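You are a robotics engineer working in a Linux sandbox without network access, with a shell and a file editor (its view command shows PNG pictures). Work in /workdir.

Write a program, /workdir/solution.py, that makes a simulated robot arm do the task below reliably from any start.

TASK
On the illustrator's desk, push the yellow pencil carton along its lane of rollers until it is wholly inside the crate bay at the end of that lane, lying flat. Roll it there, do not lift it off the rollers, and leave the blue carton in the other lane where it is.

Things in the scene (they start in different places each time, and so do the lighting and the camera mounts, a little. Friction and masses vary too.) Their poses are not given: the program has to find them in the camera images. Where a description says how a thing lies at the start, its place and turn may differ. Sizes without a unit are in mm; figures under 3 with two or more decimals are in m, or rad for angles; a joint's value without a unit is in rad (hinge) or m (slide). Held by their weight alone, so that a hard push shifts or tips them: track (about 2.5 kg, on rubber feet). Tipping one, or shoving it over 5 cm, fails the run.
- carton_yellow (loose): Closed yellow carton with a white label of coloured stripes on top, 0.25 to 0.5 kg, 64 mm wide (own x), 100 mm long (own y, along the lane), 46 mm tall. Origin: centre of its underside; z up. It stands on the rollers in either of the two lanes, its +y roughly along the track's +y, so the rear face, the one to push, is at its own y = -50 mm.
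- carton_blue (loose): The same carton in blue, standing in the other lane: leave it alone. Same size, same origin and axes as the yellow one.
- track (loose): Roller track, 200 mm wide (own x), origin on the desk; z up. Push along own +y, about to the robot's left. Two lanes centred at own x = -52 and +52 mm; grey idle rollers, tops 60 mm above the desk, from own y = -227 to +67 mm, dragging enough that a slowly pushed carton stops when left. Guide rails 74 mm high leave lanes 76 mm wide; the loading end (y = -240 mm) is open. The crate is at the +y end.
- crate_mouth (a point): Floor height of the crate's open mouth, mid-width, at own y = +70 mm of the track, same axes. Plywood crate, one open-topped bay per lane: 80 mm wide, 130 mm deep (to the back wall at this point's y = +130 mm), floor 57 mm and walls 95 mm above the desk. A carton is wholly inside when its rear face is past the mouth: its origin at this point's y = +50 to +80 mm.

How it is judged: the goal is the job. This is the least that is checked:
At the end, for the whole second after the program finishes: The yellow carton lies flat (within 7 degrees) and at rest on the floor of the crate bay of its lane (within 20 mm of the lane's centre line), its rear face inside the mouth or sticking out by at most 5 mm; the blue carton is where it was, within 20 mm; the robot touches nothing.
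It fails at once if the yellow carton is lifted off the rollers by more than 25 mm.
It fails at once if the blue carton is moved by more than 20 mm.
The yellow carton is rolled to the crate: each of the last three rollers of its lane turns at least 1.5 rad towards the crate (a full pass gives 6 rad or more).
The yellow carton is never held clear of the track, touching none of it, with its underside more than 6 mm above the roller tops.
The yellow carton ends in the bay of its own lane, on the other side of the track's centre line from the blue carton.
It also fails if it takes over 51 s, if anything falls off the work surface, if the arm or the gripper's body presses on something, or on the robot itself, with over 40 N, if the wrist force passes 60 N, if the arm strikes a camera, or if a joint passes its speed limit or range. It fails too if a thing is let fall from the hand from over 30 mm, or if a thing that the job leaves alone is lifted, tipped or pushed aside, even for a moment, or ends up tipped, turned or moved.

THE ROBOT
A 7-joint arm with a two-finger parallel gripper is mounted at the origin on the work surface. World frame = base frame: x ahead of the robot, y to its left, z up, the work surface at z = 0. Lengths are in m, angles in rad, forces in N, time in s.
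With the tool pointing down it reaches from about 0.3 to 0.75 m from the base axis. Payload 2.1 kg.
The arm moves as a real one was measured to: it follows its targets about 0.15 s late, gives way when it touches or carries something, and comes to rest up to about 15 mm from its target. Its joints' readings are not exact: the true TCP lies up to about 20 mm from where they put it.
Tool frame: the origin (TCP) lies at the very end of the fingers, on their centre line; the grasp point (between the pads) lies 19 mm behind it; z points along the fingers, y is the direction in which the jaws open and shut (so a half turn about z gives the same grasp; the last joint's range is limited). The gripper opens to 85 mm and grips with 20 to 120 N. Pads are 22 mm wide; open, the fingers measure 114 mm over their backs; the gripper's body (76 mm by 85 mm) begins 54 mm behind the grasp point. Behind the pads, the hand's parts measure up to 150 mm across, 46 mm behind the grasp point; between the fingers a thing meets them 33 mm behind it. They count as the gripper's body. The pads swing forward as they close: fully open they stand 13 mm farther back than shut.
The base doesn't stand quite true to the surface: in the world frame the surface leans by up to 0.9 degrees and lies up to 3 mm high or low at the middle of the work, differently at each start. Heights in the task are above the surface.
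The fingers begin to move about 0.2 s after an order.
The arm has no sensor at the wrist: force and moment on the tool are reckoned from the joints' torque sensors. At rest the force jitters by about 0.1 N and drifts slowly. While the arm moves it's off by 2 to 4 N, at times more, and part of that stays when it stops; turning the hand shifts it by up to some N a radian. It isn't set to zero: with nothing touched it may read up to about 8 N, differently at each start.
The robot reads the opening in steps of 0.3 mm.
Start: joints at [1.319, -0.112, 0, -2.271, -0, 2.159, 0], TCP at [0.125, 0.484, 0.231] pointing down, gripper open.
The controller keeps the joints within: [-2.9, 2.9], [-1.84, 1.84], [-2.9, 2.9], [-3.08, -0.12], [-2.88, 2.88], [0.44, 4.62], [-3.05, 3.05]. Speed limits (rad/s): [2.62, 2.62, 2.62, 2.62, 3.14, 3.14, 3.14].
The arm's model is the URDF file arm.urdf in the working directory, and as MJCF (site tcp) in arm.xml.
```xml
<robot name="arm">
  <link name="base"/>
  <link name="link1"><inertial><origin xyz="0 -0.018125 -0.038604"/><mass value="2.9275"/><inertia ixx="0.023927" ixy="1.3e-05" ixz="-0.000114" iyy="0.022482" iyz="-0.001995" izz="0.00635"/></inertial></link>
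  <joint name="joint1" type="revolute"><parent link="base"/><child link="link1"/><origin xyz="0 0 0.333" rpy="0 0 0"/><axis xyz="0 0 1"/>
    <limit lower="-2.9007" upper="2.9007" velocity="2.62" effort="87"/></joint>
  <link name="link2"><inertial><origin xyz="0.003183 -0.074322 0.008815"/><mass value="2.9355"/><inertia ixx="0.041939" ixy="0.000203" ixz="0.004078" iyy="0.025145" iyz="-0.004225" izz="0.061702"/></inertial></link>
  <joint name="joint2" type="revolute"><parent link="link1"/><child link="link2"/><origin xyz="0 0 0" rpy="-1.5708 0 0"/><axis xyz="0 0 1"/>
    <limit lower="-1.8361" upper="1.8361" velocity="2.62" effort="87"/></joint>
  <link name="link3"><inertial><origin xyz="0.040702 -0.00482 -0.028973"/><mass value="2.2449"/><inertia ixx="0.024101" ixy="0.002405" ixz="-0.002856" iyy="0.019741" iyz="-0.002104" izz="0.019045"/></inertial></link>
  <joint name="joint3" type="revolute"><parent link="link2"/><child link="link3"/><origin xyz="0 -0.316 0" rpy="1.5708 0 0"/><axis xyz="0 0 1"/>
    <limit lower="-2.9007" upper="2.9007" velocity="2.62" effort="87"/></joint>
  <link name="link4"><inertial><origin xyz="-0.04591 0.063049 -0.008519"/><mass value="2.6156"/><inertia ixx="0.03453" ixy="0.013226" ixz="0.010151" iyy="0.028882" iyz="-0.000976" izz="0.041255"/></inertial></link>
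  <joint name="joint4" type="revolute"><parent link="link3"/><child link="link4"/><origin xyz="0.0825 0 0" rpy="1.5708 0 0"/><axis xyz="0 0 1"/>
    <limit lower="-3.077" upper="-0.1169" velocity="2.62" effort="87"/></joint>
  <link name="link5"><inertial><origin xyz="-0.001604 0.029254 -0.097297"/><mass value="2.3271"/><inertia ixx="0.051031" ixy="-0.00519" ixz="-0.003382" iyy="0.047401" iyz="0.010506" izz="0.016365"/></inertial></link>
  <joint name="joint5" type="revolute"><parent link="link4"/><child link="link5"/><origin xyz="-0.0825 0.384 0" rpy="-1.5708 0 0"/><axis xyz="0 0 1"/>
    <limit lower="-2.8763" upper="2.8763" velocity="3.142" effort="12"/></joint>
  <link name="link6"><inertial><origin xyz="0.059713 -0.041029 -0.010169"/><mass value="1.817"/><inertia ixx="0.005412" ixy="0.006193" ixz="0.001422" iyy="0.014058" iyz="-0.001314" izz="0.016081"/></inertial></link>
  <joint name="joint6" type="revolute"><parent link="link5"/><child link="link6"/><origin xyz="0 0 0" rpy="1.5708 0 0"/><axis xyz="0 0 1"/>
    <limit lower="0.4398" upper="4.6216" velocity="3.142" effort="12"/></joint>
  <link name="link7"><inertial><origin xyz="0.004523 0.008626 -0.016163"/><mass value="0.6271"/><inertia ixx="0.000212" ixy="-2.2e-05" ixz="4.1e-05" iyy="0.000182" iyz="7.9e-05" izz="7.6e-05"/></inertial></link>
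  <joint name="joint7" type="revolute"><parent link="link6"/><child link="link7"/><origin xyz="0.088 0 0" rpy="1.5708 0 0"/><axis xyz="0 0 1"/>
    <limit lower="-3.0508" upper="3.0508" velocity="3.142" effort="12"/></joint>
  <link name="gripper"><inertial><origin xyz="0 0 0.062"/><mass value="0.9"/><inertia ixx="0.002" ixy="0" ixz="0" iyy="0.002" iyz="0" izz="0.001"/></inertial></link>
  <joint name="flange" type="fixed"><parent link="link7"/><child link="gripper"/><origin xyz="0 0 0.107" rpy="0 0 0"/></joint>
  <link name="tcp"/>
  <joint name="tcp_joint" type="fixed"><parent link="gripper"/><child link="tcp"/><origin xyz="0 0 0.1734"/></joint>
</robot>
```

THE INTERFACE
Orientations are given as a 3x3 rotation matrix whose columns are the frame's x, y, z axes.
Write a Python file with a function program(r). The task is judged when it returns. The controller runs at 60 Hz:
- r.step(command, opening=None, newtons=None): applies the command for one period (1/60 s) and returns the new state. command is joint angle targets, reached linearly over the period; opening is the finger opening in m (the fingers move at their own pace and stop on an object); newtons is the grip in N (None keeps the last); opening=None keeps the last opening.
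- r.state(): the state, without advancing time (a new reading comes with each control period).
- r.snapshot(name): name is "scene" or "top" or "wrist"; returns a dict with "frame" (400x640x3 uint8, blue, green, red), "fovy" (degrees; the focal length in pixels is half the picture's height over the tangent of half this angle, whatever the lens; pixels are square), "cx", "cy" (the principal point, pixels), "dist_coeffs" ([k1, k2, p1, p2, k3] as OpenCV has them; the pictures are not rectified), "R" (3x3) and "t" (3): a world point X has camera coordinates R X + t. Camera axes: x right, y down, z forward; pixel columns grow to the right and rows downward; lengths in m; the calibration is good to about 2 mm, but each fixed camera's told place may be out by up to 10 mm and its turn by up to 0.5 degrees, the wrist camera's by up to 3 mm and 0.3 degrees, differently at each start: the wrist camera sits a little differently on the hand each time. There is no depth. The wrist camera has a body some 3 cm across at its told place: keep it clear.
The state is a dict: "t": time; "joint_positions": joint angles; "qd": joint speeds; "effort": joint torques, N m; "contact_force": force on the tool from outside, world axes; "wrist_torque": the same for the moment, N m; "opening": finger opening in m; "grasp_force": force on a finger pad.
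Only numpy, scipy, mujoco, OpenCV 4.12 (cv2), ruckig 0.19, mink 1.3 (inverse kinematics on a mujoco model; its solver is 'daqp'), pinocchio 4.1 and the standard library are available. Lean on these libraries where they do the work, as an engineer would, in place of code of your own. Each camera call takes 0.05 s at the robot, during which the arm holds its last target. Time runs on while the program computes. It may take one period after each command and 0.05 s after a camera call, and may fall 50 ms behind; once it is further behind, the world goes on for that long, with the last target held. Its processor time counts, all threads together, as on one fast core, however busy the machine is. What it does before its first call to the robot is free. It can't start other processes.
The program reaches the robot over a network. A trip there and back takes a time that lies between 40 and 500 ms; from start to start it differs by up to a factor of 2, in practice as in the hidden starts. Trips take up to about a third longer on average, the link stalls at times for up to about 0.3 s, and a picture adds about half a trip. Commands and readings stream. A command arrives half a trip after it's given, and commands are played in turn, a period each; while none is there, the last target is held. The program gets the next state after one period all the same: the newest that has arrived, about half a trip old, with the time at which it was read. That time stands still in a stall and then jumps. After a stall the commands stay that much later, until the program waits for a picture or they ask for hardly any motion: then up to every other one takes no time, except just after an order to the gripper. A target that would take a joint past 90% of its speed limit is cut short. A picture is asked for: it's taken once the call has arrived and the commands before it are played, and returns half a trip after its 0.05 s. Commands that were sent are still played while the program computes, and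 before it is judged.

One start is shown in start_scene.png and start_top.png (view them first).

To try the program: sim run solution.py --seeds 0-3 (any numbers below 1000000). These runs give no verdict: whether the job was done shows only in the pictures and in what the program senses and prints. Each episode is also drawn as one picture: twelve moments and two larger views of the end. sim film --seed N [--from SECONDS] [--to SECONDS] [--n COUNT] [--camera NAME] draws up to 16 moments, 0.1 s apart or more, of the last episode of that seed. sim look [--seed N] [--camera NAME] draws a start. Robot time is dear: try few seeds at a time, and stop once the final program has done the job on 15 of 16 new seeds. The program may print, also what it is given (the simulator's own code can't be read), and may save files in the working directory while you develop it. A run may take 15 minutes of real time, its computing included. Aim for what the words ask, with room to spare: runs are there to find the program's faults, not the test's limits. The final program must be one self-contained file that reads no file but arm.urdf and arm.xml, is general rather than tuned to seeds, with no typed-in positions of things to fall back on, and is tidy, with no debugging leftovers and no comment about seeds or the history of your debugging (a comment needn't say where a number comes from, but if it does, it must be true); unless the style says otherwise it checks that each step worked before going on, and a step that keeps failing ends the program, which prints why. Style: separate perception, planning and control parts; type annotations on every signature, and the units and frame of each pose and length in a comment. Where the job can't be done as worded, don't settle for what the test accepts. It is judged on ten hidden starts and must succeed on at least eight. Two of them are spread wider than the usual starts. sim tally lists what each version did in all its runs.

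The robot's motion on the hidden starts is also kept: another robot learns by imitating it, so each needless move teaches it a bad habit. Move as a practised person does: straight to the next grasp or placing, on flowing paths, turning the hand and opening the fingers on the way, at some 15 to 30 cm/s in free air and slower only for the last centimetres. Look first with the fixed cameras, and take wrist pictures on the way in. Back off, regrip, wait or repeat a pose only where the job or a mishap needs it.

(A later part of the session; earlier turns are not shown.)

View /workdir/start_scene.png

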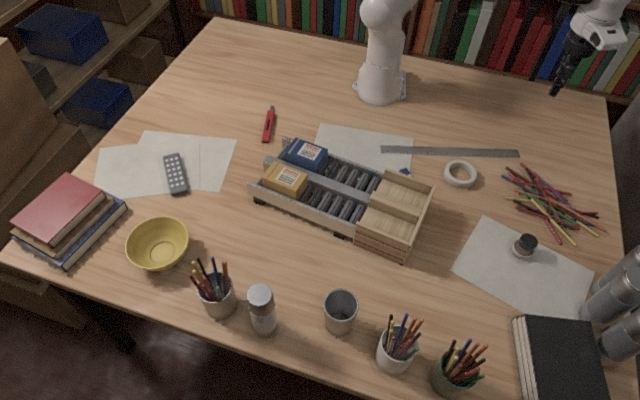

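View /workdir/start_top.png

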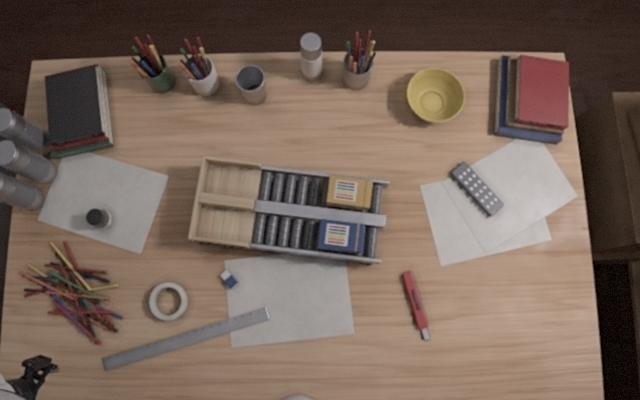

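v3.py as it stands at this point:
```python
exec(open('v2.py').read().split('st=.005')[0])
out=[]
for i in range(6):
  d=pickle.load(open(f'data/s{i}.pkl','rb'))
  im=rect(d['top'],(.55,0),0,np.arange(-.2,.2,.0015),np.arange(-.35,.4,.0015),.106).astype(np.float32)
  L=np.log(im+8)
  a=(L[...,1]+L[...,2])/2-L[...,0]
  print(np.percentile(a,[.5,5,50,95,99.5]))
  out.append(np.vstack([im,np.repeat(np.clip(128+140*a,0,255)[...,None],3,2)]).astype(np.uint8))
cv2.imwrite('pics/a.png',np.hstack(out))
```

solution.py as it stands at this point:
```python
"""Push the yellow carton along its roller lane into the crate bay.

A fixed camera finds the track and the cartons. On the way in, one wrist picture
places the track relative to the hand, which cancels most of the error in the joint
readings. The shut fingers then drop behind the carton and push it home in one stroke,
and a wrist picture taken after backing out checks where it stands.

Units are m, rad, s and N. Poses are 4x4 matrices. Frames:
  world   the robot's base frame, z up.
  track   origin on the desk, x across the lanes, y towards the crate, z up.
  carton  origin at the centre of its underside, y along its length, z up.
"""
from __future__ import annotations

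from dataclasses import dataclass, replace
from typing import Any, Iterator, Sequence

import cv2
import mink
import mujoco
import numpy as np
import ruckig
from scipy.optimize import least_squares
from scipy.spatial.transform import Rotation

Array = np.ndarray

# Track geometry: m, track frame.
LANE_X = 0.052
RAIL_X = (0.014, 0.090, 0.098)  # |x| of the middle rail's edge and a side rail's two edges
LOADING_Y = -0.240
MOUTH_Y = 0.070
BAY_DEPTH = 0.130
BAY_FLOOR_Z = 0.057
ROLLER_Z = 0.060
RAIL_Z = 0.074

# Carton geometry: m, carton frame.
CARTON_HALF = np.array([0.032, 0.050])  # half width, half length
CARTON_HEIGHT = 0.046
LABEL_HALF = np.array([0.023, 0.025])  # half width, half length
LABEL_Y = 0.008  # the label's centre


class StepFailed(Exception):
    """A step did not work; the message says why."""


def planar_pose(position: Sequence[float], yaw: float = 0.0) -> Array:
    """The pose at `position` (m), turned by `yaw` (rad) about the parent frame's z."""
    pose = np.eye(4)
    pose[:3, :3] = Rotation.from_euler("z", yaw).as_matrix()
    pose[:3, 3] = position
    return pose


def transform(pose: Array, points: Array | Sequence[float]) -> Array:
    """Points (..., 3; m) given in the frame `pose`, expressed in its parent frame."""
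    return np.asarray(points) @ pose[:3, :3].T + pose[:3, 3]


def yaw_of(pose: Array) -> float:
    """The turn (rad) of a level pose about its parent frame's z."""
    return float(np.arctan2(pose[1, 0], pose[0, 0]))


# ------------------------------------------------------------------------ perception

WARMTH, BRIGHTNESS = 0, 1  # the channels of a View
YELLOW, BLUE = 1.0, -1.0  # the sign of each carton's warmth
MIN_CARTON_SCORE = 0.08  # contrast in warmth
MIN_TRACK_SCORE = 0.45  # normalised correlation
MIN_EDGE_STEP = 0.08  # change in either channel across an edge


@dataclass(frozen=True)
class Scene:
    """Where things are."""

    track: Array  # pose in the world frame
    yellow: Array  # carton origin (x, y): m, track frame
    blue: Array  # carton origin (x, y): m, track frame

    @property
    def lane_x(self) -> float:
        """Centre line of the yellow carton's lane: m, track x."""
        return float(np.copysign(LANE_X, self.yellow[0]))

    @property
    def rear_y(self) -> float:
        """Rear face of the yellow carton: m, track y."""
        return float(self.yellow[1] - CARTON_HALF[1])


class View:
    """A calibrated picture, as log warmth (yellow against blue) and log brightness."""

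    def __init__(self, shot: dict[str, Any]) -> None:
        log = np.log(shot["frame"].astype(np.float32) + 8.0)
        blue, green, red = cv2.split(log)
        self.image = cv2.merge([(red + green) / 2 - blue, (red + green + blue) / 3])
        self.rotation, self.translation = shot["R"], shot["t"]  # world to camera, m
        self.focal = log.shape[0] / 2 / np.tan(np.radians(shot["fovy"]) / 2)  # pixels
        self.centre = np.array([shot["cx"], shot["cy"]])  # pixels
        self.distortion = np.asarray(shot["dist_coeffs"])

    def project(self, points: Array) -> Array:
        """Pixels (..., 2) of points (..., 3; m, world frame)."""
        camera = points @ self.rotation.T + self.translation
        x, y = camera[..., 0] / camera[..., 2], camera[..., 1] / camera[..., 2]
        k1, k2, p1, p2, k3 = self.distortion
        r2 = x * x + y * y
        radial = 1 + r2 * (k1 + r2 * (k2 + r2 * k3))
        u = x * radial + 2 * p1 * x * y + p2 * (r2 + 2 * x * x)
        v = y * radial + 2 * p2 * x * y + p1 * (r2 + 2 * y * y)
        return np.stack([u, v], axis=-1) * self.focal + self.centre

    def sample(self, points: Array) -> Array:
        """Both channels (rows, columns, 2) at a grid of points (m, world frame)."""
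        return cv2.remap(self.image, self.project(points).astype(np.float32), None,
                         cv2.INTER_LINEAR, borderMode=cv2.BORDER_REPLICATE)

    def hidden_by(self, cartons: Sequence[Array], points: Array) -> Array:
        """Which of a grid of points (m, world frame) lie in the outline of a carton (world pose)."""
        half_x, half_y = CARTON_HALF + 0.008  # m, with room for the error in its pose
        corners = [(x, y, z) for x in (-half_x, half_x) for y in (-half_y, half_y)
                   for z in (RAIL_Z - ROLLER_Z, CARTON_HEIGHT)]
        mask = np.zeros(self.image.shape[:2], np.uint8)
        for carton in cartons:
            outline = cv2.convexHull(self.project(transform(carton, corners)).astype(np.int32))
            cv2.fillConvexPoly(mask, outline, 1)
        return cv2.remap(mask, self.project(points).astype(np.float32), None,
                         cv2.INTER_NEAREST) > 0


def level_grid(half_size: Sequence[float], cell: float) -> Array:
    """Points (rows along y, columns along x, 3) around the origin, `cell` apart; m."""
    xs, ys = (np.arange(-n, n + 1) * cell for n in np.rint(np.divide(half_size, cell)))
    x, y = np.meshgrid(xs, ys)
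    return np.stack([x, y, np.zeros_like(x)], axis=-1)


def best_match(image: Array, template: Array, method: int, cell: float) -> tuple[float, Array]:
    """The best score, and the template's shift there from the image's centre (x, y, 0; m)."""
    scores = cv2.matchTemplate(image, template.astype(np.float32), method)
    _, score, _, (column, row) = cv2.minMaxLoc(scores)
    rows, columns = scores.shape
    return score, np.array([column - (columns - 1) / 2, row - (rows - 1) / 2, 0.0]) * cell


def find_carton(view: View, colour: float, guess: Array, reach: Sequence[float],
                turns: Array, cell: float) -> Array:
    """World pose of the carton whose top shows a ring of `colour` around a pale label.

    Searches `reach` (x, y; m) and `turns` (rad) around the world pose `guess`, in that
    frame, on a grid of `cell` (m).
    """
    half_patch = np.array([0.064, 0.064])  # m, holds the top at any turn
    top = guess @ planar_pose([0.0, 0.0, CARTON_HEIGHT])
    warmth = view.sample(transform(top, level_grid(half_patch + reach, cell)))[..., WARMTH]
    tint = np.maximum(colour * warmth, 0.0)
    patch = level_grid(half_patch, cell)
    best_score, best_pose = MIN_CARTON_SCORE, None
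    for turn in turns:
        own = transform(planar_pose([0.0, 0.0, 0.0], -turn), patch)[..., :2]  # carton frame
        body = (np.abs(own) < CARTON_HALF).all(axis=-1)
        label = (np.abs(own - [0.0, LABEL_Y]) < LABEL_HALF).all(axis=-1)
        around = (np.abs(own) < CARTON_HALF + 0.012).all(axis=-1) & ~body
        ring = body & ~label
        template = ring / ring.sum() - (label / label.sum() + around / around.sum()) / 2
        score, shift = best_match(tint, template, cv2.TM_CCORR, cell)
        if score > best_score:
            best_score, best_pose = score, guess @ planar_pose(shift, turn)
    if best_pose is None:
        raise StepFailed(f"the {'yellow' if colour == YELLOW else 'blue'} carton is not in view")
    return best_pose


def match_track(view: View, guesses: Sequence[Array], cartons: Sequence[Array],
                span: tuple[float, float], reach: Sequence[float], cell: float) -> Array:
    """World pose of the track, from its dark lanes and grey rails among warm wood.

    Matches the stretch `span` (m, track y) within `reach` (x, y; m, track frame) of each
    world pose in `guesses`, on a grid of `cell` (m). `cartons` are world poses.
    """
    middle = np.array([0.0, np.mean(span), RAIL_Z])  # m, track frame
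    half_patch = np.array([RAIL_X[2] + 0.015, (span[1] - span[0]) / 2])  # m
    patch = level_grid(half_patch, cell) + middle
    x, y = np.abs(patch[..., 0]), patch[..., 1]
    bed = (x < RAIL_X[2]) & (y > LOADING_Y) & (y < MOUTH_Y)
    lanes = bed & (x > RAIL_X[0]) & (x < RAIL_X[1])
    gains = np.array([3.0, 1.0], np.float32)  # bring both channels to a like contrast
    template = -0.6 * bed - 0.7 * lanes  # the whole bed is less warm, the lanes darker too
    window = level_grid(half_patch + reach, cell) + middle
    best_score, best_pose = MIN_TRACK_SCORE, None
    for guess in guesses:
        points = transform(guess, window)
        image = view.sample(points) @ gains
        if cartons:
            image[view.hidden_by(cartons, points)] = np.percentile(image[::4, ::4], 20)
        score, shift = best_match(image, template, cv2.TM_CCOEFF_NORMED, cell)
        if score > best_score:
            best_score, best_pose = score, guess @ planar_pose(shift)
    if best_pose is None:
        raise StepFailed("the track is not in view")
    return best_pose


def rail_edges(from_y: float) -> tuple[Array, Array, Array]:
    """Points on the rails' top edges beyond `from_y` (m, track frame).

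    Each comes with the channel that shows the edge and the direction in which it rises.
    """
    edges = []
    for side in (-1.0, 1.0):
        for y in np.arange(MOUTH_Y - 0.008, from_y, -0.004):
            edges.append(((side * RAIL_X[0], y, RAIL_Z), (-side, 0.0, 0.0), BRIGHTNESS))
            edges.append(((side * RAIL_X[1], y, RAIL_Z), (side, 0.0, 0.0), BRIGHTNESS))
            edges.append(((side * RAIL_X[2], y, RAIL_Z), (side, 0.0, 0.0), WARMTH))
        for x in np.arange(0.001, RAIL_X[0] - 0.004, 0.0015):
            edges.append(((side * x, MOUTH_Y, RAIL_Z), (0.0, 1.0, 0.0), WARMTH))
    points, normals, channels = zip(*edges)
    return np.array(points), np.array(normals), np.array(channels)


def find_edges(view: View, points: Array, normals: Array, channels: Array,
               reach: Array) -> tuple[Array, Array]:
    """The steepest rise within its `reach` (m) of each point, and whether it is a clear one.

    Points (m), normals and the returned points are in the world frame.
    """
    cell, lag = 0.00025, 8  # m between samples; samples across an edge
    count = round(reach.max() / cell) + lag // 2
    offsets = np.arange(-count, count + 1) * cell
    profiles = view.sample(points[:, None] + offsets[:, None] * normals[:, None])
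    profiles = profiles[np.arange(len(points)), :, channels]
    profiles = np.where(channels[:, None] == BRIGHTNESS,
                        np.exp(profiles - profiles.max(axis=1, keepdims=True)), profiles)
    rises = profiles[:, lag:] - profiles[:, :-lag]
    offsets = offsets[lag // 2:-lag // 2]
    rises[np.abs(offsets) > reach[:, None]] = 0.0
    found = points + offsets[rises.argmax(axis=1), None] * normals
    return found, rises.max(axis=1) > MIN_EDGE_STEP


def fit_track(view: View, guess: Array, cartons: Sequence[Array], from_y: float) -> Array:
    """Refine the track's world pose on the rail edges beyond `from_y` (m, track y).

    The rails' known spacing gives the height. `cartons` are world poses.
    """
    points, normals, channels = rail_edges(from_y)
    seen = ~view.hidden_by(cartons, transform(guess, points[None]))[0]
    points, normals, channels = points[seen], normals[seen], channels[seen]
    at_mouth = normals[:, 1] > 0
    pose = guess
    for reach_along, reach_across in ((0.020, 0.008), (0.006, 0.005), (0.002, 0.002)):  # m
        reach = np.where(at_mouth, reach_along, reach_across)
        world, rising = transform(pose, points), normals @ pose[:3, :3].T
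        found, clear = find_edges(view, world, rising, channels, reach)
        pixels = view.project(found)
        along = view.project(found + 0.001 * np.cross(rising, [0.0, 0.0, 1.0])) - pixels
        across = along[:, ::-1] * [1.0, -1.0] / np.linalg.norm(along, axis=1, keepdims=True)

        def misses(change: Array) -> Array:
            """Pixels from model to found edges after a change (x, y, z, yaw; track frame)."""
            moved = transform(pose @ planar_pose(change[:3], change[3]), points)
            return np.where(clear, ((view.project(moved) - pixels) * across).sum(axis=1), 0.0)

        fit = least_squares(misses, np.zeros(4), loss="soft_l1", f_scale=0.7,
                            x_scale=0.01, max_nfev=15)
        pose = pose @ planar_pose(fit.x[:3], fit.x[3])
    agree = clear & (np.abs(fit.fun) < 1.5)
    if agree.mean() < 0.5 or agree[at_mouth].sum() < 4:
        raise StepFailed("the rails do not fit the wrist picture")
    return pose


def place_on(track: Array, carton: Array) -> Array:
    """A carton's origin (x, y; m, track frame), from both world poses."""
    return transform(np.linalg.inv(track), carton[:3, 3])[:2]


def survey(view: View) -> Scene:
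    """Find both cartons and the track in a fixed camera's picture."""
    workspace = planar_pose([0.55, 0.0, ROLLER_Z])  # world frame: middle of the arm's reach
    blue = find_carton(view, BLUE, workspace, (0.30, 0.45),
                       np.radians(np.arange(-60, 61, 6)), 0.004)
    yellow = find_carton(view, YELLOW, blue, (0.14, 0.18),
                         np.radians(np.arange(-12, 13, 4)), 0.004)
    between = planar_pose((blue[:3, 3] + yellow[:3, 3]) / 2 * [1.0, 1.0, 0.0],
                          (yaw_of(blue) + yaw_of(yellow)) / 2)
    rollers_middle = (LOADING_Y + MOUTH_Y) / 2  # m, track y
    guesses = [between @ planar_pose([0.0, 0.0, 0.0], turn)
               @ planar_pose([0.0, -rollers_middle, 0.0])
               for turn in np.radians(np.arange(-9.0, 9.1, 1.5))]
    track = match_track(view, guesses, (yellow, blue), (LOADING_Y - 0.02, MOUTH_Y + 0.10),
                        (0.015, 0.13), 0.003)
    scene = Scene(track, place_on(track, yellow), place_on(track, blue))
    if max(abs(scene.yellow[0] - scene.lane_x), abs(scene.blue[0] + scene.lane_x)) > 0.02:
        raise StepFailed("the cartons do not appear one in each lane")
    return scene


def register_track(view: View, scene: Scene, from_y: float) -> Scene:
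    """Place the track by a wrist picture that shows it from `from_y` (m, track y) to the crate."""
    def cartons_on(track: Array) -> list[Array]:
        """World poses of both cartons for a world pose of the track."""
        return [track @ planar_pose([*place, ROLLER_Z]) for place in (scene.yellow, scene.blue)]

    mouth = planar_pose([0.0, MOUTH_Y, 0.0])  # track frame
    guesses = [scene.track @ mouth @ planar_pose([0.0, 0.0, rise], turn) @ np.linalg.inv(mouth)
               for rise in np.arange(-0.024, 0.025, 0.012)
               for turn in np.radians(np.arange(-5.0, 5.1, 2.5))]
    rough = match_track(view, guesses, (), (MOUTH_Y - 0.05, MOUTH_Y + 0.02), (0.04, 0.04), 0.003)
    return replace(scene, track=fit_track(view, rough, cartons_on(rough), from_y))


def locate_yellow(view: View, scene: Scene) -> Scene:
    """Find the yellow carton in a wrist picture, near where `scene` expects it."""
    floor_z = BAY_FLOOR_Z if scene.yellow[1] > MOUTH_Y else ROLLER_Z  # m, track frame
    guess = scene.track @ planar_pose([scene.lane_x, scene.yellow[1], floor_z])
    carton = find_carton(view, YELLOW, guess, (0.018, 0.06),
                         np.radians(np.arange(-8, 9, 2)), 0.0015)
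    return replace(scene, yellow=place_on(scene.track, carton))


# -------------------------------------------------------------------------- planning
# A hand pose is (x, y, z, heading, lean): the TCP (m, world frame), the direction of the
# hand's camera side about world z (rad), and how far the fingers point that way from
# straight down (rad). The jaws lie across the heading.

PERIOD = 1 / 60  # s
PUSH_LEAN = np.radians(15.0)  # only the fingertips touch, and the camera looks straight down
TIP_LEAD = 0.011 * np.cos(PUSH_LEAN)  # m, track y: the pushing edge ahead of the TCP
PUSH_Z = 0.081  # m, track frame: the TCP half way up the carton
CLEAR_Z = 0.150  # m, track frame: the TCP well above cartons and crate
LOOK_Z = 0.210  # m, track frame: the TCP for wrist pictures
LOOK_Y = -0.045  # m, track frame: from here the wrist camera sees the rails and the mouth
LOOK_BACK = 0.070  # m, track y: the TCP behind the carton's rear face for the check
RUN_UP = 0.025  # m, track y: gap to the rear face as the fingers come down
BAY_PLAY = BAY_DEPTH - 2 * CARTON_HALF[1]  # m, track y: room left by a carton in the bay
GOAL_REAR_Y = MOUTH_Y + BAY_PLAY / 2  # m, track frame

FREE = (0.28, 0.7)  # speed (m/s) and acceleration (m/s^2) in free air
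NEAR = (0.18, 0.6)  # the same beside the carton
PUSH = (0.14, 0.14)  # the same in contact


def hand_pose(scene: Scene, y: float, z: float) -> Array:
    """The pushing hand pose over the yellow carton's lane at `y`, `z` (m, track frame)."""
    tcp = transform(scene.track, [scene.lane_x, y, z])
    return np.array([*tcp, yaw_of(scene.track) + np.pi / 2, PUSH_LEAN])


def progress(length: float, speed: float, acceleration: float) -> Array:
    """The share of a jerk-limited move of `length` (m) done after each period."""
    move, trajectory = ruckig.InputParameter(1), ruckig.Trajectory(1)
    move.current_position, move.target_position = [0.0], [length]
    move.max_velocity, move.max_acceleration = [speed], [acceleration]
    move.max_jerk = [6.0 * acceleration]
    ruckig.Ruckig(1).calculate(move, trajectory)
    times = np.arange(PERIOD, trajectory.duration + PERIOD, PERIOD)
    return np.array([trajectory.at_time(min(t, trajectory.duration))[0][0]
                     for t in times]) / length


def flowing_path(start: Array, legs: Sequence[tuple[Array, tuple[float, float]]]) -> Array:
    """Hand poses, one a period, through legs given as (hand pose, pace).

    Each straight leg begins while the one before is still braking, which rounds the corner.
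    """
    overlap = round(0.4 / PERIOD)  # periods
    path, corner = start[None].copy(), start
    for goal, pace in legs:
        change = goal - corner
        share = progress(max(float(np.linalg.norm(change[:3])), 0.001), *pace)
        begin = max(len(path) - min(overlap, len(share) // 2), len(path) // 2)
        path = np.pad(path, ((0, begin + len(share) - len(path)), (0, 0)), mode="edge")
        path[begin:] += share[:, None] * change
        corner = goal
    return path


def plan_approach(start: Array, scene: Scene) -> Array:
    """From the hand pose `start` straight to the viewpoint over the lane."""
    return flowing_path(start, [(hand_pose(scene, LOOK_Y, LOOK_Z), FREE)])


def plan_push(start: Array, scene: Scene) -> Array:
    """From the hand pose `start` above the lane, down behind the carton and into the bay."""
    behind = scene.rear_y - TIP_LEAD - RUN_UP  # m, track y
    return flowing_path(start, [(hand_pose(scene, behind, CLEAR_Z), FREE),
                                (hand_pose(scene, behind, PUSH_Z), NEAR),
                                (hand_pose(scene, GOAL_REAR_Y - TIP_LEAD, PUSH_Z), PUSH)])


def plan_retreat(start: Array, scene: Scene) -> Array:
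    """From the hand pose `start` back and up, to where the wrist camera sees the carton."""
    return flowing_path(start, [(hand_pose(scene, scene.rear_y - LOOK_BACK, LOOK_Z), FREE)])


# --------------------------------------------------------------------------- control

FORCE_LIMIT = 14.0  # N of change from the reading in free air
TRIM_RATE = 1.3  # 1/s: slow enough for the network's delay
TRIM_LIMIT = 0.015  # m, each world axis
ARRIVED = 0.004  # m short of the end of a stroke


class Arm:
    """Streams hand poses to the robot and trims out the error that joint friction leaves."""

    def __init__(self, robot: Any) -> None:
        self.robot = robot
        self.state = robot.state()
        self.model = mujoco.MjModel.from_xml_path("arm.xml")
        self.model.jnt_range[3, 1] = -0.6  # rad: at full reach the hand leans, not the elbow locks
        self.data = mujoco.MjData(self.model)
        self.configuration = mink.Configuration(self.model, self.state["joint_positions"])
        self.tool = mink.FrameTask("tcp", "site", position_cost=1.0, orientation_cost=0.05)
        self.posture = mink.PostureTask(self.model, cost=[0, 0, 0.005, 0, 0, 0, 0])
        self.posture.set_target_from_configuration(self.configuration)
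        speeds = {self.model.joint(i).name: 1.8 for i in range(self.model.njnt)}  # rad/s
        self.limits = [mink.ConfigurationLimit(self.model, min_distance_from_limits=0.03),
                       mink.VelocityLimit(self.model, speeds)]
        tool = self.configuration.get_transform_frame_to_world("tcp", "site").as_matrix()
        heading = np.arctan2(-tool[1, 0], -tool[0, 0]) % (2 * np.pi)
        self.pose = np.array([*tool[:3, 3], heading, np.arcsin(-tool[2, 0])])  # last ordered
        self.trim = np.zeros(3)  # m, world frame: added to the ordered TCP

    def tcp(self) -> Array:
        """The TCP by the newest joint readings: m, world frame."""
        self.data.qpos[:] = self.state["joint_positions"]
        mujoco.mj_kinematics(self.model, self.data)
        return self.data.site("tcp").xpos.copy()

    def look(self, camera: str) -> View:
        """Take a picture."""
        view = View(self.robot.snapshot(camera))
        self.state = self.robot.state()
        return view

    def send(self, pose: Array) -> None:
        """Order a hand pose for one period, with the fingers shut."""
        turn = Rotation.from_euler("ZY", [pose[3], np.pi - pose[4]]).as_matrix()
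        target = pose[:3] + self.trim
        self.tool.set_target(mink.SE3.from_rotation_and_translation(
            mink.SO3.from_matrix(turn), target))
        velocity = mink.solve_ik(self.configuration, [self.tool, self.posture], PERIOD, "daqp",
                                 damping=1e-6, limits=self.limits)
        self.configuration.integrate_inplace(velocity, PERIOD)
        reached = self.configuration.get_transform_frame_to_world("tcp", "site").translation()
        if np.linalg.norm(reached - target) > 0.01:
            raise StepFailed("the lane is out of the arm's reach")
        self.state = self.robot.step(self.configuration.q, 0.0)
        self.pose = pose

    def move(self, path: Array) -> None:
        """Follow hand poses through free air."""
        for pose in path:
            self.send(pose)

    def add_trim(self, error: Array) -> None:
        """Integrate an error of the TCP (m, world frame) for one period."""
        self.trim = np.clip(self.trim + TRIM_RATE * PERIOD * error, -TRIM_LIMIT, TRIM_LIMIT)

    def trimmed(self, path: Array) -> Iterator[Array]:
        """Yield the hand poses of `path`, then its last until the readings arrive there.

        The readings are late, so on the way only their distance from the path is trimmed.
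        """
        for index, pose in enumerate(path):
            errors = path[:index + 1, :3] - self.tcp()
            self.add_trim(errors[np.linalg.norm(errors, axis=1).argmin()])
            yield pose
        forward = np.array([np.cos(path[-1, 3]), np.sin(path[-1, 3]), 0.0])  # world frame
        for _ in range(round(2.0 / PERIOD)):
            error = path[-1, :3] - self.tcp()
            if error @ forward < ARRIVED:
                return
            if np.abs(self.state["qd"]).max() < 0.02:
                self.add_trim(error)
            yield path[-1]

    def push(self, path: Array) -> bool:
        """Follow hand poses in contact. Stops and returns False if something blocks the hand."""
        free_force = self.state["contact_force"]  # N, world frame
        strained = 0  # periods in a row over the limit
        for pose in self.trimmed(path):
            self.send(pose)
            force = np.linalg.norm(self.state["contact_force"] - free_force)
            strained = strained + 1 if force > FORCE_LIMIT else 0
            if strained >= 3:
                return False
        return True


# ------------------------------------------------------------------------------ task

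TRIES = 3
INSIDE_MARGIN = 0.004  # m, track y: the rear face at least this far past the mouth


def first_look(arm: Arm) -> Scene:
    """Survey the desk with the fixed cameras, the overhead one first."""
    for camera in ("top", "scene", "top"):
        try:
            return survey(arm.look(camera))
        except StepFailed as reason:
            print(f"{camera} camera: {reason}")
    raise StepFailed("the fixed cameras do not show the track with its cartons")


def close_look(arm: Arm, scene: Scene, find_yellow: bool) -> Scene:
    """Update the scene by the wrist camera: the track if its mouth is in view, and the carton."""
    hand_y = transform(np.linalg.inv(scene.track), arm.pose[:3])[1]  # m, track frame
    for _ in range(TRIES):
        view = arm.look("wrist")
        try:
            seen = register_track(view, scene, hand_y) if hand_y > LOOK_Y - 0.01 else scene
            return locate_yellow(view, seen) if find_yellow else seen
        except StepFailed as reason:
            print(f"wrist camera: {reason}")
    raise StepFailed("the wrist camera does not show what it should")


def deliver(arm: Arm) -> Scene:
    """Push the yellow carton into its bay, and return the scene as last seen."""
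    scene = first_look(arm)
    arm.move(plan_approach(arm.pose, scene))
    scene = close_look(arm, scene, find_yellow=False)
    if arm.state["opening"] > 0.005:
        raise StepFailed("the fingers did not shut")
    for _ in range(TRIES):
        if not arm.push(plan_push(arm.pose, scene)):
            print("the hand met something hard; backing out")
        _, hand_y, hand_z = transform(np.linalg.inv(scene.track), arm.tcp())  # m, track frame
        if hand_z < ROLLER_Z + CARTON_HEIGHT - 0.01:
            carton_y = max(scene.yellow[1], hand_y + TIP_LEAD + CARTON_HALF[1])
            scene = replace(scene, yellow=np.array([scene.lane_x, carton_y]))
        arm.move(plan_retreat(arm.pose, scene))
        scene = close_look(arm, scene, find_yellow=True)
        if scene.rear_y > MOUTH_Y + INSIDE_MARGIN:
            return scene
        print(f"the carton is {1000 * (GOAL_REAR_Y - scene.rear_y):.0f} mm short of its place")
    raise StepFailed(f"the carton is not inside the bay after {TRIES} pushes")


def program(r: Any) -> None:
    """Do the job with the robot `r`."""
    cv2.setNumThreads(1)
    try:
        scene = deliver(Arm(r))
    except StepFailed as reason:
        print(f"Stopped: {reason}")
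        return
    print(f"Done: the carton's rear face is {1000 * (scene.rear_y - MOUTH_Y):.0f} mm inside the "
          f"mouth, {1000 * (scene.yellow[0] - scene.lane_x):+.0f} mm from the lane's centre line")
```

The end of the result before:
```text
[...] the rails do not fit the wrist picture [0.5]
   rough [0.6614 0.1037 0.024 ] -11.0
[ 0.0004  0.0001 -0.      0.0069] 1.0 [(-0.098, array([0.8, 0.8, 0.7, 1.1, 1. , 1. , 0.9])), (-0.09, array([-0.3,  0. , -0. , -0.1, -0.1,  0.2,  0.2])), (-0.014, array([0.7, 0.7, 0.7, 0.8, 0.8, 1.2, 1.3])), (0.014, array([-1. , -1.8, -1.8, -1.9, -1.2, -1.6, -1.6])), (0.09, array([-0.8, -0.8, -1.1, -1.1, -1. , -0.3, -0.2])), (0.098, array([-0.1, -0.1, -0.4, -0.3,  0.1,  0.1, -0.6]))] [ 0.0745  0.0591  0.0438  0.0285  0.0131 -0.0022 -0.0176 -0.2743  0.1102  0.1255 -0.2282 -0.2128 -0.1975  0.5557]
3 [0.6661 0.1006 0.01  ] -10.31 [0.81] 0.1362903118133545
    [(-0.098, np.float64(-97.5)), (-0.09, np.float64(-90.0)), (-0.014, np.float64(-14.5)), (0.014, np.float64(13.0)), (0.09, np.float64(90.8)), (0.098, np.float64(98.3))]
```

```bash
cd /workdir; python3 - <<'E'
s=open('solution.py').read()
def rep(a,b):
    global s
    assert s.count(a)==1,a
    s=s.replace(a,b)
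rep("MIN_EDGE_STEP = 0.08","MIN_EDGE_STEP = 0.05")
rep("0.00025, 8 ","0.00025, 10 ")
rep("MIN_TRACK_SCORE = 0.45","MIN_TRACK_SCORE = 0.5")
a=s.index("def register_track");b=s.index("def locate_yellow")
s=s[:a]+'''def match_mouth(view: View, scene: Scene) -> Scene:
    """Place the track roughly by a wrist picture of the crate's mouth."""
    mouth = planar_pose([0.0, MOUTH_Y, 0.0])  # track frame
    guesses = [scene.track @ mouth @ planar_pose([0.0, 0.0, rise], turn) @ np.linalg.inv(mouth)
               for rise in np.arange(-0.024, 0.025, 0.012)
               for turn in np.radians(np.arange(-5.0, 5.1, 2.5))]
    track = match_track(view, guesses, (), (MOUTH_Y - 0.05, MOUTH_Y + 0.02), (0.045, 0.045), 0.003)
    return replace(scene, track=track)


'''+s[b:]
rep('''def fit_track(view: View, guess: Array, cartons: Sequence[Array], from_y: float) -> Array:
    """Refine the track's world pose on the rail edges beyond `from_y` (m, track y).

    The rails' known spacing gives the height. `cartons` are world poses.
    """
    points, normals, channels = rail_edges(from_y)
    seen = ~view.hidden_by(cartons, transform(guess, points[None]))[0]
''','''def fit_track(view: View, scene: Scene, from_y: float) -> Scene:
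    """Refine the track's pose on the rail edges beyond `from_y` (m, track y).

    The rails' known spacing gives the height.
    """
    pose = scene.track
    cartons = [pose @ planar_pose([*place, ROLLER_Z]) for place in (scene.yellow, scene.blue)]
    points, normals, channels = rail_edges(from_y)
    seen = ~view.hidden_by(cartons, transform(pose, points[None]))[0]
''')
rep("    pose = guess\n    for reach_","    for reach_")
rep('''wrist picture")
    return pose
''','''wrist picture")
    return replace(scene, track=pose)
''')
a=s.index("def first_look");b=s.index("def deliver")
s=s[:a]+'''def observe(arm: Arm, cameras: Sequence[str], read: Callable[[View], Scene]) -> Scene:
    """Take a picture with each camera in turn until `read` can make sense of one."""
    for camera in cameras:
        try:
            return read(arm.look(camera))
        except StepFailed as reason:
            print(f"{camera} camera: {reason}")
    raise StepFailed(f"none of {len(cameras)} pictures showed what it should")


def align(arm: Arm, scene: Scene) -> Scene:
    """From the viewpoint over the lane, place the track relative to the hand."""
    return observe(arm, ["wrist"] * TRIES,
                   lambda view: fit_track(view, match_mouth(view, scene), LOOK_Y))


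def inspect(arm: Arm, scene: Scene) -> Scene:
    """After backing out, measure where the yellow carton stands; against the mouth, if in view."""
    hand_y = scene.rear_y - LOOK_BACK  # m, track frame

    def read(view: View) -> Scene:
        """The scene as this wrist picture shows it."""
        return locate_yellow(view, fit_track(view, scene, hand_y) if hand_y > LOOK_Y else scene)

    return observe(arm, ["wrist"] * TRIES, read)


'''+s[b:]
rep("first_look(arm)",'observe(arm, ["top", "scene", "top"], survey)')
rep("close_look(arm, scene, find_yellow=False)","align(arm, scene)")
rep("close_look(arm, scene, find_yellow=True)","inspect(arm, scene)")
rep("import Any, Iterator","import Any, Callable, Iterator")
open('solution.py','w').write(s)
E
cat > t2.py <<'E'
from solution import *
import pickle,time
np.set_printoptions(precision=4,suppress=True,linewidth=150)
d=pickle.load(open('data/d_0.542.pkl','rb'));s=survey(View(d['top']));v=View(d['wrist'][0][0])
s2=fit_track(v,match_mouth(v,s),-.06);print(transform(s2.track,[0,.07,0]),np.degrees(yaw_of(s2.track)),s.yellow,locate_yellow(v,s2).yellow)
print(locate_yellow(View(d['wrist'][1][0]),s2).yellow)
# kinematic check of the plans, including extreme placings
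class R:
    def __init__(s): s.q=np.array([1.319,-.112,0,-2.271,0,2.159,0]);s.log=[]
    def state(s): return dict(joint_positions=s.q,qd=np.zeros(7),contact_force=np.zeros(3),opening=0)
    def step(s,q,o): s.q=q.copy();s.log.append(s.q);return s.state()
for x,y,yaw,lane,cy in[(.55,.05,-10,1,-.12),(.55,.05,-10,1,-.06),(.42,.0,25,-1,-.17),(.42,-.05,-35,-1,-.17),(.68,.15,-30,1,-.17),(.68,-.05,15,1,-.17),(.45,.2,10,-1,-.17)]:
    r=R();a=Arm(r);sc=Scene(planar_pose([x,y,0],np.radians(yaw)),np.array([.052*lane,cy]),np.array([-.052*lane,cy]));t=time.time()
    try:
        a.move(plan_approach(a.pose,sc));p=plan_push(a.pose,sc);a.push(p);a.move(plan_retreat(a.pose,replace(sc,yellow=np.array([.052*lane,.135]))))
    except StepFailed as e:print(e)
    Q=np.array(r.log);print(len(Q)/60,round((time.time()-t)/len(Q)*1e3,2),'ms',Q.min(0).round(2),Q.max(0).round(2),(abs(np.diff(Q,axis=0)).max(0)*60).round(2))
    if cy>-.13:
        P=transform(np.linalg.inv(sc.track),p[:,:3]);V=np.linalg.norm(np.diff(P,axis=0),axis=1)*60
        print(np.c_[P[:-1,1]+TIP_LEAD-sc.rear_y,P[:-1,2],V][:150:6].T.round(3))
E
python3 t2.py
```

```text
[0.563  0.11   0.0062] -17.295341118372182 [ 0.0474 -0.0727] [ 0.0505 -0.0667]
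[ 0.049  -0.0667]
8.5 0.32 ms [-0.37 -0.26 -0.   -2.44 -0.    2.08  0.  ] [ 1.32  0.42  0.   -1.98  0.41  2.46  1.56] [0.72 0.44 0.   0.42 0.19 0.51 0.73]
[[ 0.136  0.135  0.129  0.117  0.098  0.074  0.048  0.023  0.001 -0.014 -0.022 -0.025 -0.025 -0.025 -0.024 -0.022 -0.019 -0.015 -0.008 -0.001  0.008
   0.018  0.03   0.043  0.057]
 [ 0.21   0.21   0.208  0.203  0.196  0.187  0.177  0.168  0.16   0.153  0.144  0.131  0.115  0.1    0.088  0.082  0.081  0.081  0.081  0.081  0.081
   0.081  0.081  0.081  0.081]
 [ 0.001  0.033  0.099  0.169  0.238  0.276  0.28   0.253  0.191  0.136  0.122  0.147  0.159  0.138  0.085  0.038  0.041  0.055  0.069  0.083  0.097
   0.111  0.125  0.136  0.14 ]]
7.916666666666667 0.43 ms [-0.27 -0.26 -0.   -2.44 -0.    2.08  0.  ] [ 1.32  0.42  0.   -1.98  0.41  2.46  1.56] [0.72 0.44 0.   0.42 0.19 0.51 0.73]
[[ 0.076  0.075  0.07   0.059  0.042  0.022  0.003 -0.012 -0.021 -0.025 -0.025 -0.025 -0.025 -0.023 -0.02  -0.016 -0.011 -0.004  0.005  0.015  0.026
   0.038  0.052  0.066  0.08 ]
 [ 0.21   0.209  0.206  0.2    0.19   0.178  0.167  0.157  0.147  0.135  0.121  0.105  0.092  0.084  0.081  0.081  0.081  0.081  0.081  0.081  0.081
   0.081  0.081  0.081  0.081]
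 [ 0.001  0.033  0.099  0.169  0.222  0.233  0.202  0.147  0.122  0.138  0.158  0.149  0.104  0.05   0.037  0.05   0.064  0.078  0.092  0.106  0.12
   0.133  0.14   0.14   0.14 ]]
8.783333333333333 0.59 ms [-0.55 -0.55 -0.   -2.79 -0.    2.    0.  ] [ 1.32  0.38  0.   -1.98  0.39  2.47  0.85] [0.93 0.69 0.   0.71 0.29 0.8  0.63]
8.7 0.59 ms [-0.93 -0.73 -0.   -2.95 -0.    2.05  0.  ] [ 1.32 -0.09  0.   -2.27  0.62  2.78  1.83] [1.04 0.85 0.   0.54 0.59 0.86 1.15]
9.116666666666667 0.58 ms [-0.24 -0.16 -0.   -2.32 -0.    2.08  0.  ] [ 1.32  0.82  0.   -1.35  0.42  2.49  2.12] [0.64 0.53 0.   0.59 0.18 0.31 1.03]
9.6 0.62 ms [-0.44 -0.23 -0.   -2.4  -0.    1.53  0.  ] [ 1.32  1.21  0.09 -0.63  0.28  2.16  1.14] [0.65 1.08 0.14 1.8  0.14 0.86 0.62]
8.183333333333334 0.78 ms [-0.24 -0.32 -0.   -2.62 -0.    2.09  0.  ] [ 1.32  0.08  0.   -2.27  0.54  2.65  1.54] [0.81 0.62 0.   0.3  0.39 0.71 1.08]
```

```bash
cd /workdir; sed -i 's/^LOOK_Y = -0.045/LOOK_Y = -0.035/' solution.py
cat > tail.py <<'E'

_program=program;_fit=fit_track;LOG={'steps':[],'shots':[],'fits':[]}
def fit_track(v,s,y):
    o=_fit(v,s,y);LOG['fits'].append((s.track,o.track,o.yellow));return o
class Tap:
    def __init__(s,r):s.r=r
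    def state(s):return s.r.state()
    def step(s,q,o):
        st=s.r.step(q,o);LOG['steps'].append((q.copy(),st));return st
    def snapshot(s,n):
        x=s.r.snapshot(n);LOG['shots'].append((n,x,len(LOG['steps'])));return x
def program(r):
    import pickle
    _program(Tap(r));x=LOG['shots'][0][1]['t'];name='data/r_%.4f.pkl'%x[2];print(name)
    pickle.dump(LOG,open(name,'wb'))
E
cat solution.py tail.py > dev.py; sim run dev.py --seeds 0-3
cat > an.py <<'E'
import pickle,glob,sys,mujoco,cv2
from solution import *
np.set_printoptions(precision=1,suppress=True,linewidth=170)
m=mujoco.MjModel.from_xml_path('arm.xml');D=mujoco.MjData(m)
def fk(q):
    D.qpos[:]=q;mujoco.mj_kinematics(m,D);return D.site_xpos[0].copy()
ims=[]
for f in sys.argv[2:]:
    L=pickle.load(open(f,'rb'));T=L['fits'][0][1];Ti=np.linalg.inv(T);y=L['fits'][0][2]
    print(f,'yellow',y*1e3,'track',T[:3,3]*1e3,np.degrees(yaw_of(T)).round(1),'second fit: mouth shift',transform(Ti@L['fits'][-1][1],[0,.07,0])*1e3-[0,70,0],np.degrees(yaw_of(Ti@L['fits'][-1][1])).round(2))
    i0=L['shots'][1][2];f0=L['steps'][i0][1]['contact_force']
    P=np.array([transform(Ti,fk(s['joint_positions']))*1e3 for q,s in L['steps'][i0:]]);F=np.array([Ti[:3,:3]@(s['contact_force']-f0) for q,s in L['steps'][i0:]])
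    k=P[:,1].argmax();j=P[:,1].argmin();low=np.where((P[:,1]>y[1]*1e3-62)&(np.arange(len(P))>j)&(np.arange(len(P))<k-10))[0]
    print('  push x-lane',(P[low,0]-np.sign(y[0])*52).min().round(1),(P[low,0]-np.sign(y[0])*52).max().round(1),'z',P[low,2].min().round(1),P[low,2].max().round(1),'ymax',P[k,1].round(1),'Fmax',np.linalg.norm(F,axis=1).max().round(1))
    if sys.argv[1]=='v':
        for i in range(0,len(P),15):print('   ',L['steps'][i0+i][1]['t'],P[i],F[i])
    ims.append(np.hstack([s[1]['frame'] for s in (L['shots'][1],L['shots'][-1])]))
cv2.imwrite('pics/a.png',np.vstack(ims))
E
python3 an.py v data/r_*
```

View /workdir/pics/a.png

```text
seed 0: ran (10.41 s, 0.12 s of it while the program computed)
  peaks (forces smoothed over 0.04 s; joint_speed as a share of its limit): {'wrist_N': 2.09, 'joint_speed': 0.27}
  printed:
    Done: the carton's rear face is 5 mm inside the mouth, +1 mm from the lane's centre line
    data/r_1.0886.pkl
seed 1: ran (11.36 s, 0.26 s of it while the program computed)
  peaks (forces smoothed over 0.04 s; joint_speed as a share of its limit): {'wrist_N': 1.62, 'joint_speed': 0.26}
  printed:
    Done: the carton's rear face is 7 mm inside the mouth, -6 mm from the lane's centre line
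    data/r_1.1115.pkl
seed 2: ran (11.0 s, 0.19 s of it while the program computed)
  peaks (forces smoothed over 0.04 s; joint_speed as a share of its limit): {'wrist_N': 1.67, 'joint_speed': 0.3}
  printed:
    Done: the carton's rear face is 8 mm inside the mouth, -8 mm from the lane's centre line
    data/r_1.1116.pkl
seed 3: ran (11.19 s, 0.12 s of it while the program computed)
  peaks (forces smoothed over 0.04 s; joint_speed as a share of its limit): {'wrist_N': 1.55, 'joint_speed': 0.28}
  printed:
    Done: the carton's rear face is 10 mm inside the mouth, -6 mm from the lane's centre line
    data/r_1.1167.pkl
seed 0 drawn, picture: /workdir/pics/film_12_0.png
seed 1 drawn, picture: /workdir/pics/film_12_1.png
seed 2 drawn, picture: /workdir/pics/film_12_2.png
seed 3 drawn, picture: /workdir/pics/film_12_3.png
4 run
data/r_1.0886.pkl yellow [ 47.4 -72.7] track [543.   44.6   7.4] -17.2 second fit: mouth shift [ 0.   4.2 -0.5] -0.14
  push x-lane -3.2 2.0 z 76.6 85.6 ymax 72.8 Fmax 6.4
    3.575 [ 40.8 -23.2 199. ] [0. 0. 0.]
    3.825 [ 40.8 -22.4 199.2] [ 1.2 -1.  -0.9]
    4.0667 [ 41.9 -25.  199.4] [0.5 2.5 0.1]
    4.325 [ 48.3 -62.3 188.3] [0.4 2.5 0.7]
    4.575 [  51.3 -128.1  163.2] [ 2.   1.  -0.4]
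    4.825 [  52.  -160.6  144.7] [2.5 0.2 1.9]
    5.075 [  50.1 -159.7  110.1] [ 2.2 -1.1  2.6]
    5.3083 [  50.7 -157.8   78.5] [ 3.2  0.3 -0.5]
    5.5583 [  52.5 -147.    76. ] [ 1.7 -1.8 -0.1]
    5.825 [  53. -126.   77.] [ 2.5 -3.9 -0.6]
    6.075 [ 52.7 -98.6  78.6] [ 2.4 -1.6 -1.7]
    6.3167 [ 51.3 -64.4  81.5] [ 2.3 -1.6  0.2]
    6.575 [ 49.1 -29.2  85.1] [ 2.7 -1.3 -0.1]
    6.825 [48.9  5.8 85.5] [ 2.7 -1.3 -0. ]
    7.0583 [49.2 34.5 83.9] [ 1.  -1.9  1.1]
    7.3083 [50.2 55.7 82.4] [ 2.7 -2.9 -0.5]
    7.5667 [52.8 68.6 81.6] [ 2.3 -1.9  1.3]
    7.8083 [54.  72.6 81.6] [ 2.4 -1.7  0.9]
    8.0667 [54.2 72.7 81.5] [ 2.3 -1.6  0.4]
    8.325 [64.2 69.7 94.3] [ 1.8 -0.2 -1.4]
    8.5667 [ 71.7  44.3 150.5] [ 3.1  0.4 -1.3]
data/r_1.1115.pkl yellow [  52.6 -158.2] track [565.3 108.2   3.9] 5.0 second fit: mouth shift [-0.   1.1 -1.3] -0.17
  push x-lane -3.5 6.7 z 77.3 83.3 ymax 71.7 Fmax 5.7
    3.475 [ 28.2  -8.4 202.6] [0. 0. 0.]
    3.725 [ 28.3  -7.9 202.8] [ 0.9  0.2 -1.9]
    3.9667 [ 29.4 -11.4 203.4] [ 0.   2.  -0.8]
    4.2167 [ 33.7 -46.9 197.2] [-0.5  2.9 -1.1]
    4.475 [  41.7 -119.9  180.1] [-0.1  0.6 -0.7]
    4.725 [  50.9 -185.7  163.4] [ 0.2  1.9 -1. ]
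    4.975 [  55.4 -236.   149.3] [ 0.7  0.2 -0. ]
    5.225 [  52.3 -242.2  122.9] [1.4 0.6 1.1]
    5.4667 [  50.5 -241.3   87.1] [ 0.7 -0.4  0.2]
    5.725 [  53.  -236.2   77.6] [-0.3 -1.6  0.3]
    5.975 [  57.2 -221.6   77.6] [-1.5 -2.3 -0.5]
    6.2083 [  58.7 -199.5   77.5] [-0.  -2.5 -0.9]
    6.4667 [  57.7 -164.3   78.1] [ 1.7 -3.3 -2.2]
    6.7083 [  55.2 -129.5   79.7] [ 0.1 -1.9 -1. ]
    6.975 [ 52.6 -92.   80.7] [ 2.  -1.9 -0.7]
    7.2167 [ 51.2 -57.9  81.1] [ 1.3 -2.6 -0.8]
    7.4583 [ 51.  -24.   81.5] [ 0.2 -2.3 -1.5]
    7.7167 [50.6 12.8 81.8] [ 0.8 -2.  -0. ]
    7.95 [49.9 39.6 82.1] [ 2.  -3.4 -0.1]
    8.2167 [49.1 59.5 82.8] [ 1.  -1.1 -1.9]
    8.475 [48.5 70.  83.2] [ 0.4 -2.2 -1.2]
    8.7083 [48.5 71.7 83.3] [ 0.  -2.3 -0.8]
    8.975 [48.7 71.5 83.5] [-0.3 -0.7 -1.1]
    9.225 [ 59.2  61.4 106. ] [ 0.8  2.1 -3.9]
    9.4417 [ 62.3  36.1 161. ] [ 1.5 -0.4 -1.3]
data/r_1.1116.pkl yellow [ 47.  -98.7] track [505.9 -41.7   1.4] -15.7 second fit: mouth shift [-0.6  0.7 -0.4] 0.15
  push x-lane -6.1 8.7 z 76.5 84.6 ymax 71.7 Fmax 5.6
    3.7833 [ 42.  -20.1 205.1] [0. 0. 0.]
    4.0167 [ 42.1 -19.5 205.2] [ 0.1 -0.4  0.2]
    4.2833 [ 42.9 -23.1 205.4] [1.9 2.9 0.3]
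    4.5333 [ 45.  -61.9 194.7] [0.9 2.3 2. ]
    4.7833 [  45.9 -128.4  171. ] [ 1.6  1.7 -0.5]
    5.0333 [  48.8 -176.6  152.1] [ 1.2  0.9 -0.9]
    5.275 [  51.2 -186.1  127.9] [0.9 0.5 1.6]
    5.5167 [  53.9 -184.4   89.5] [0.7 0.9 0.2]
    5.7833 [  56.3 -178.2   75.9] [ 0.8 -1.   1.2]
    6.0333 [  59.7 -161.6   76.5] [ 1.5 -1.4 -1.1]
    6.2833 [  60.3 -137.7   77. ] [ 2.3 -3.4 -2.1]
    6.5333 [  57.8 -103.5   78.5] [ 2.8 -2.  -0.3]
    6.7833 [ 55.1 -67.8  80.3] [ 2.7 -2.7 -1.3]
    7.0167 [ 53.3 -35.2  81.4] [ 2.  -3.2 -0.6]
    7.2833 [51.4  2.6 82. ] [ 1.4 -2.1 -0.1]
    7.5333 [49.  34.2 83.1] [ 2.4 -2.7 -1.2]
    7.7833 [47.3 54.9 84.1] [ 1.  -1.3 -1.7]
    8.025 [45.9 67.4 84.6] [ 2.5 -2.2 -0.6]
    8.2833 [46.3 71.3 84.5] [ 0.3 -2.6  0.5]
    8.5167 [47.1 71.5 83.8] [ 1.1 -2.   0.2]
    8.775 [53.3 70.4 89. ] [ 0.9  1.2 -4. ]
    9.0083 [ 65.1  52.  129.6] [ 1.   0.8 -3.3]
    9.2583 [ 62.2  22.7 193.5] [ 1.8  0.1 -2. ]
data/r_1.1167.pkl yellow [  50.4 -156.3] track [517.5   9.2   0.8] -3.7 second fit: mouth shift [ 0.1  0.5 -0.5] -0.13
  push x-lane -2.4 6.7 z 76.6 82.9 ymax 72.0 Fmax 5.0
    3.5083 [ 37.8 -23.5 205.7] [0. 0. 0.]
    3.75 [ 37.9 -22.6 205.9] [-1.2  0.5 -0.5]
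    4.0083 [ 38.9 -29.4 206.2] [ 0.6  4.  -0. ]
    4.25 [ 41.1 -71.7 197.1] [0.7 4.  0.7]
    4.5 [  45.2 -141.   178.3] [-0.3  1.8  0.6]
    4.75 [  51.9 -202.8  160.5] [ 0.7  1.9 -0.7]
    4.9917 [  56.5 -240.4  144. ] [-0.6  1.   0.6]
    5.2417 [  52.5 -239.2  113.3] [0.5 2.5 2.3]
    5.5083 [  52.4 -239.7   78.7] [ 0.6  0.9 -0.5]
    5.7583 [  55.8 -232.1   77. ] [ 0.5 -0.9  0.6]
    6.0 [  58.4 -213.6   76.6] [ 0.2  0.  -0.4]
    6.2583 [  57.8 -185.6   77.6] [ 1.3 -1.7 -0.2]
    6.5083 [  56.1 -149.3   79.1] [ 0.9 -1.1  0.6]
    6.7583 [  53.7 -113.9   80.5] [ 1.5 -1.7 -0.3]
    7.0083 [ 52.1 -78.6  81. ] [ 0.2 -2.  -0.7]
    7.2417 [ 51.4 -45.7  81.2] [ 1.4 -2.3 -0.9]
    7.5083 [51.2 -8.1 81.5] [ 1.2 -0.7 -0.7]
    7.7583 [50.6 18.1 81.5] [-0.1 -0.8 -0.9]
    8.0083 [50.3 46.  81.9] [ 0.5 -0.8 -0.3]
    8.2417 [49.7 62.5 82.5] [ 0.5 -3.4 -0.9]
    8.5083 [49.6 70.7 82.9] [-0.2 -1.4 -2. ]
    8.7583 [49.6 72.  83. ] [ 0.4 -0.5 -1.9]
    9.0083 [51.2 70.6 85.7] [ 0.5  1.4 -2.4]
    9.2417 [ 61.6  54.9 120.9] [ 0.2  1.9 -2.1]
    9.5 [ 60.7  24.  186.8] [1.4 0.7 0.3]
```

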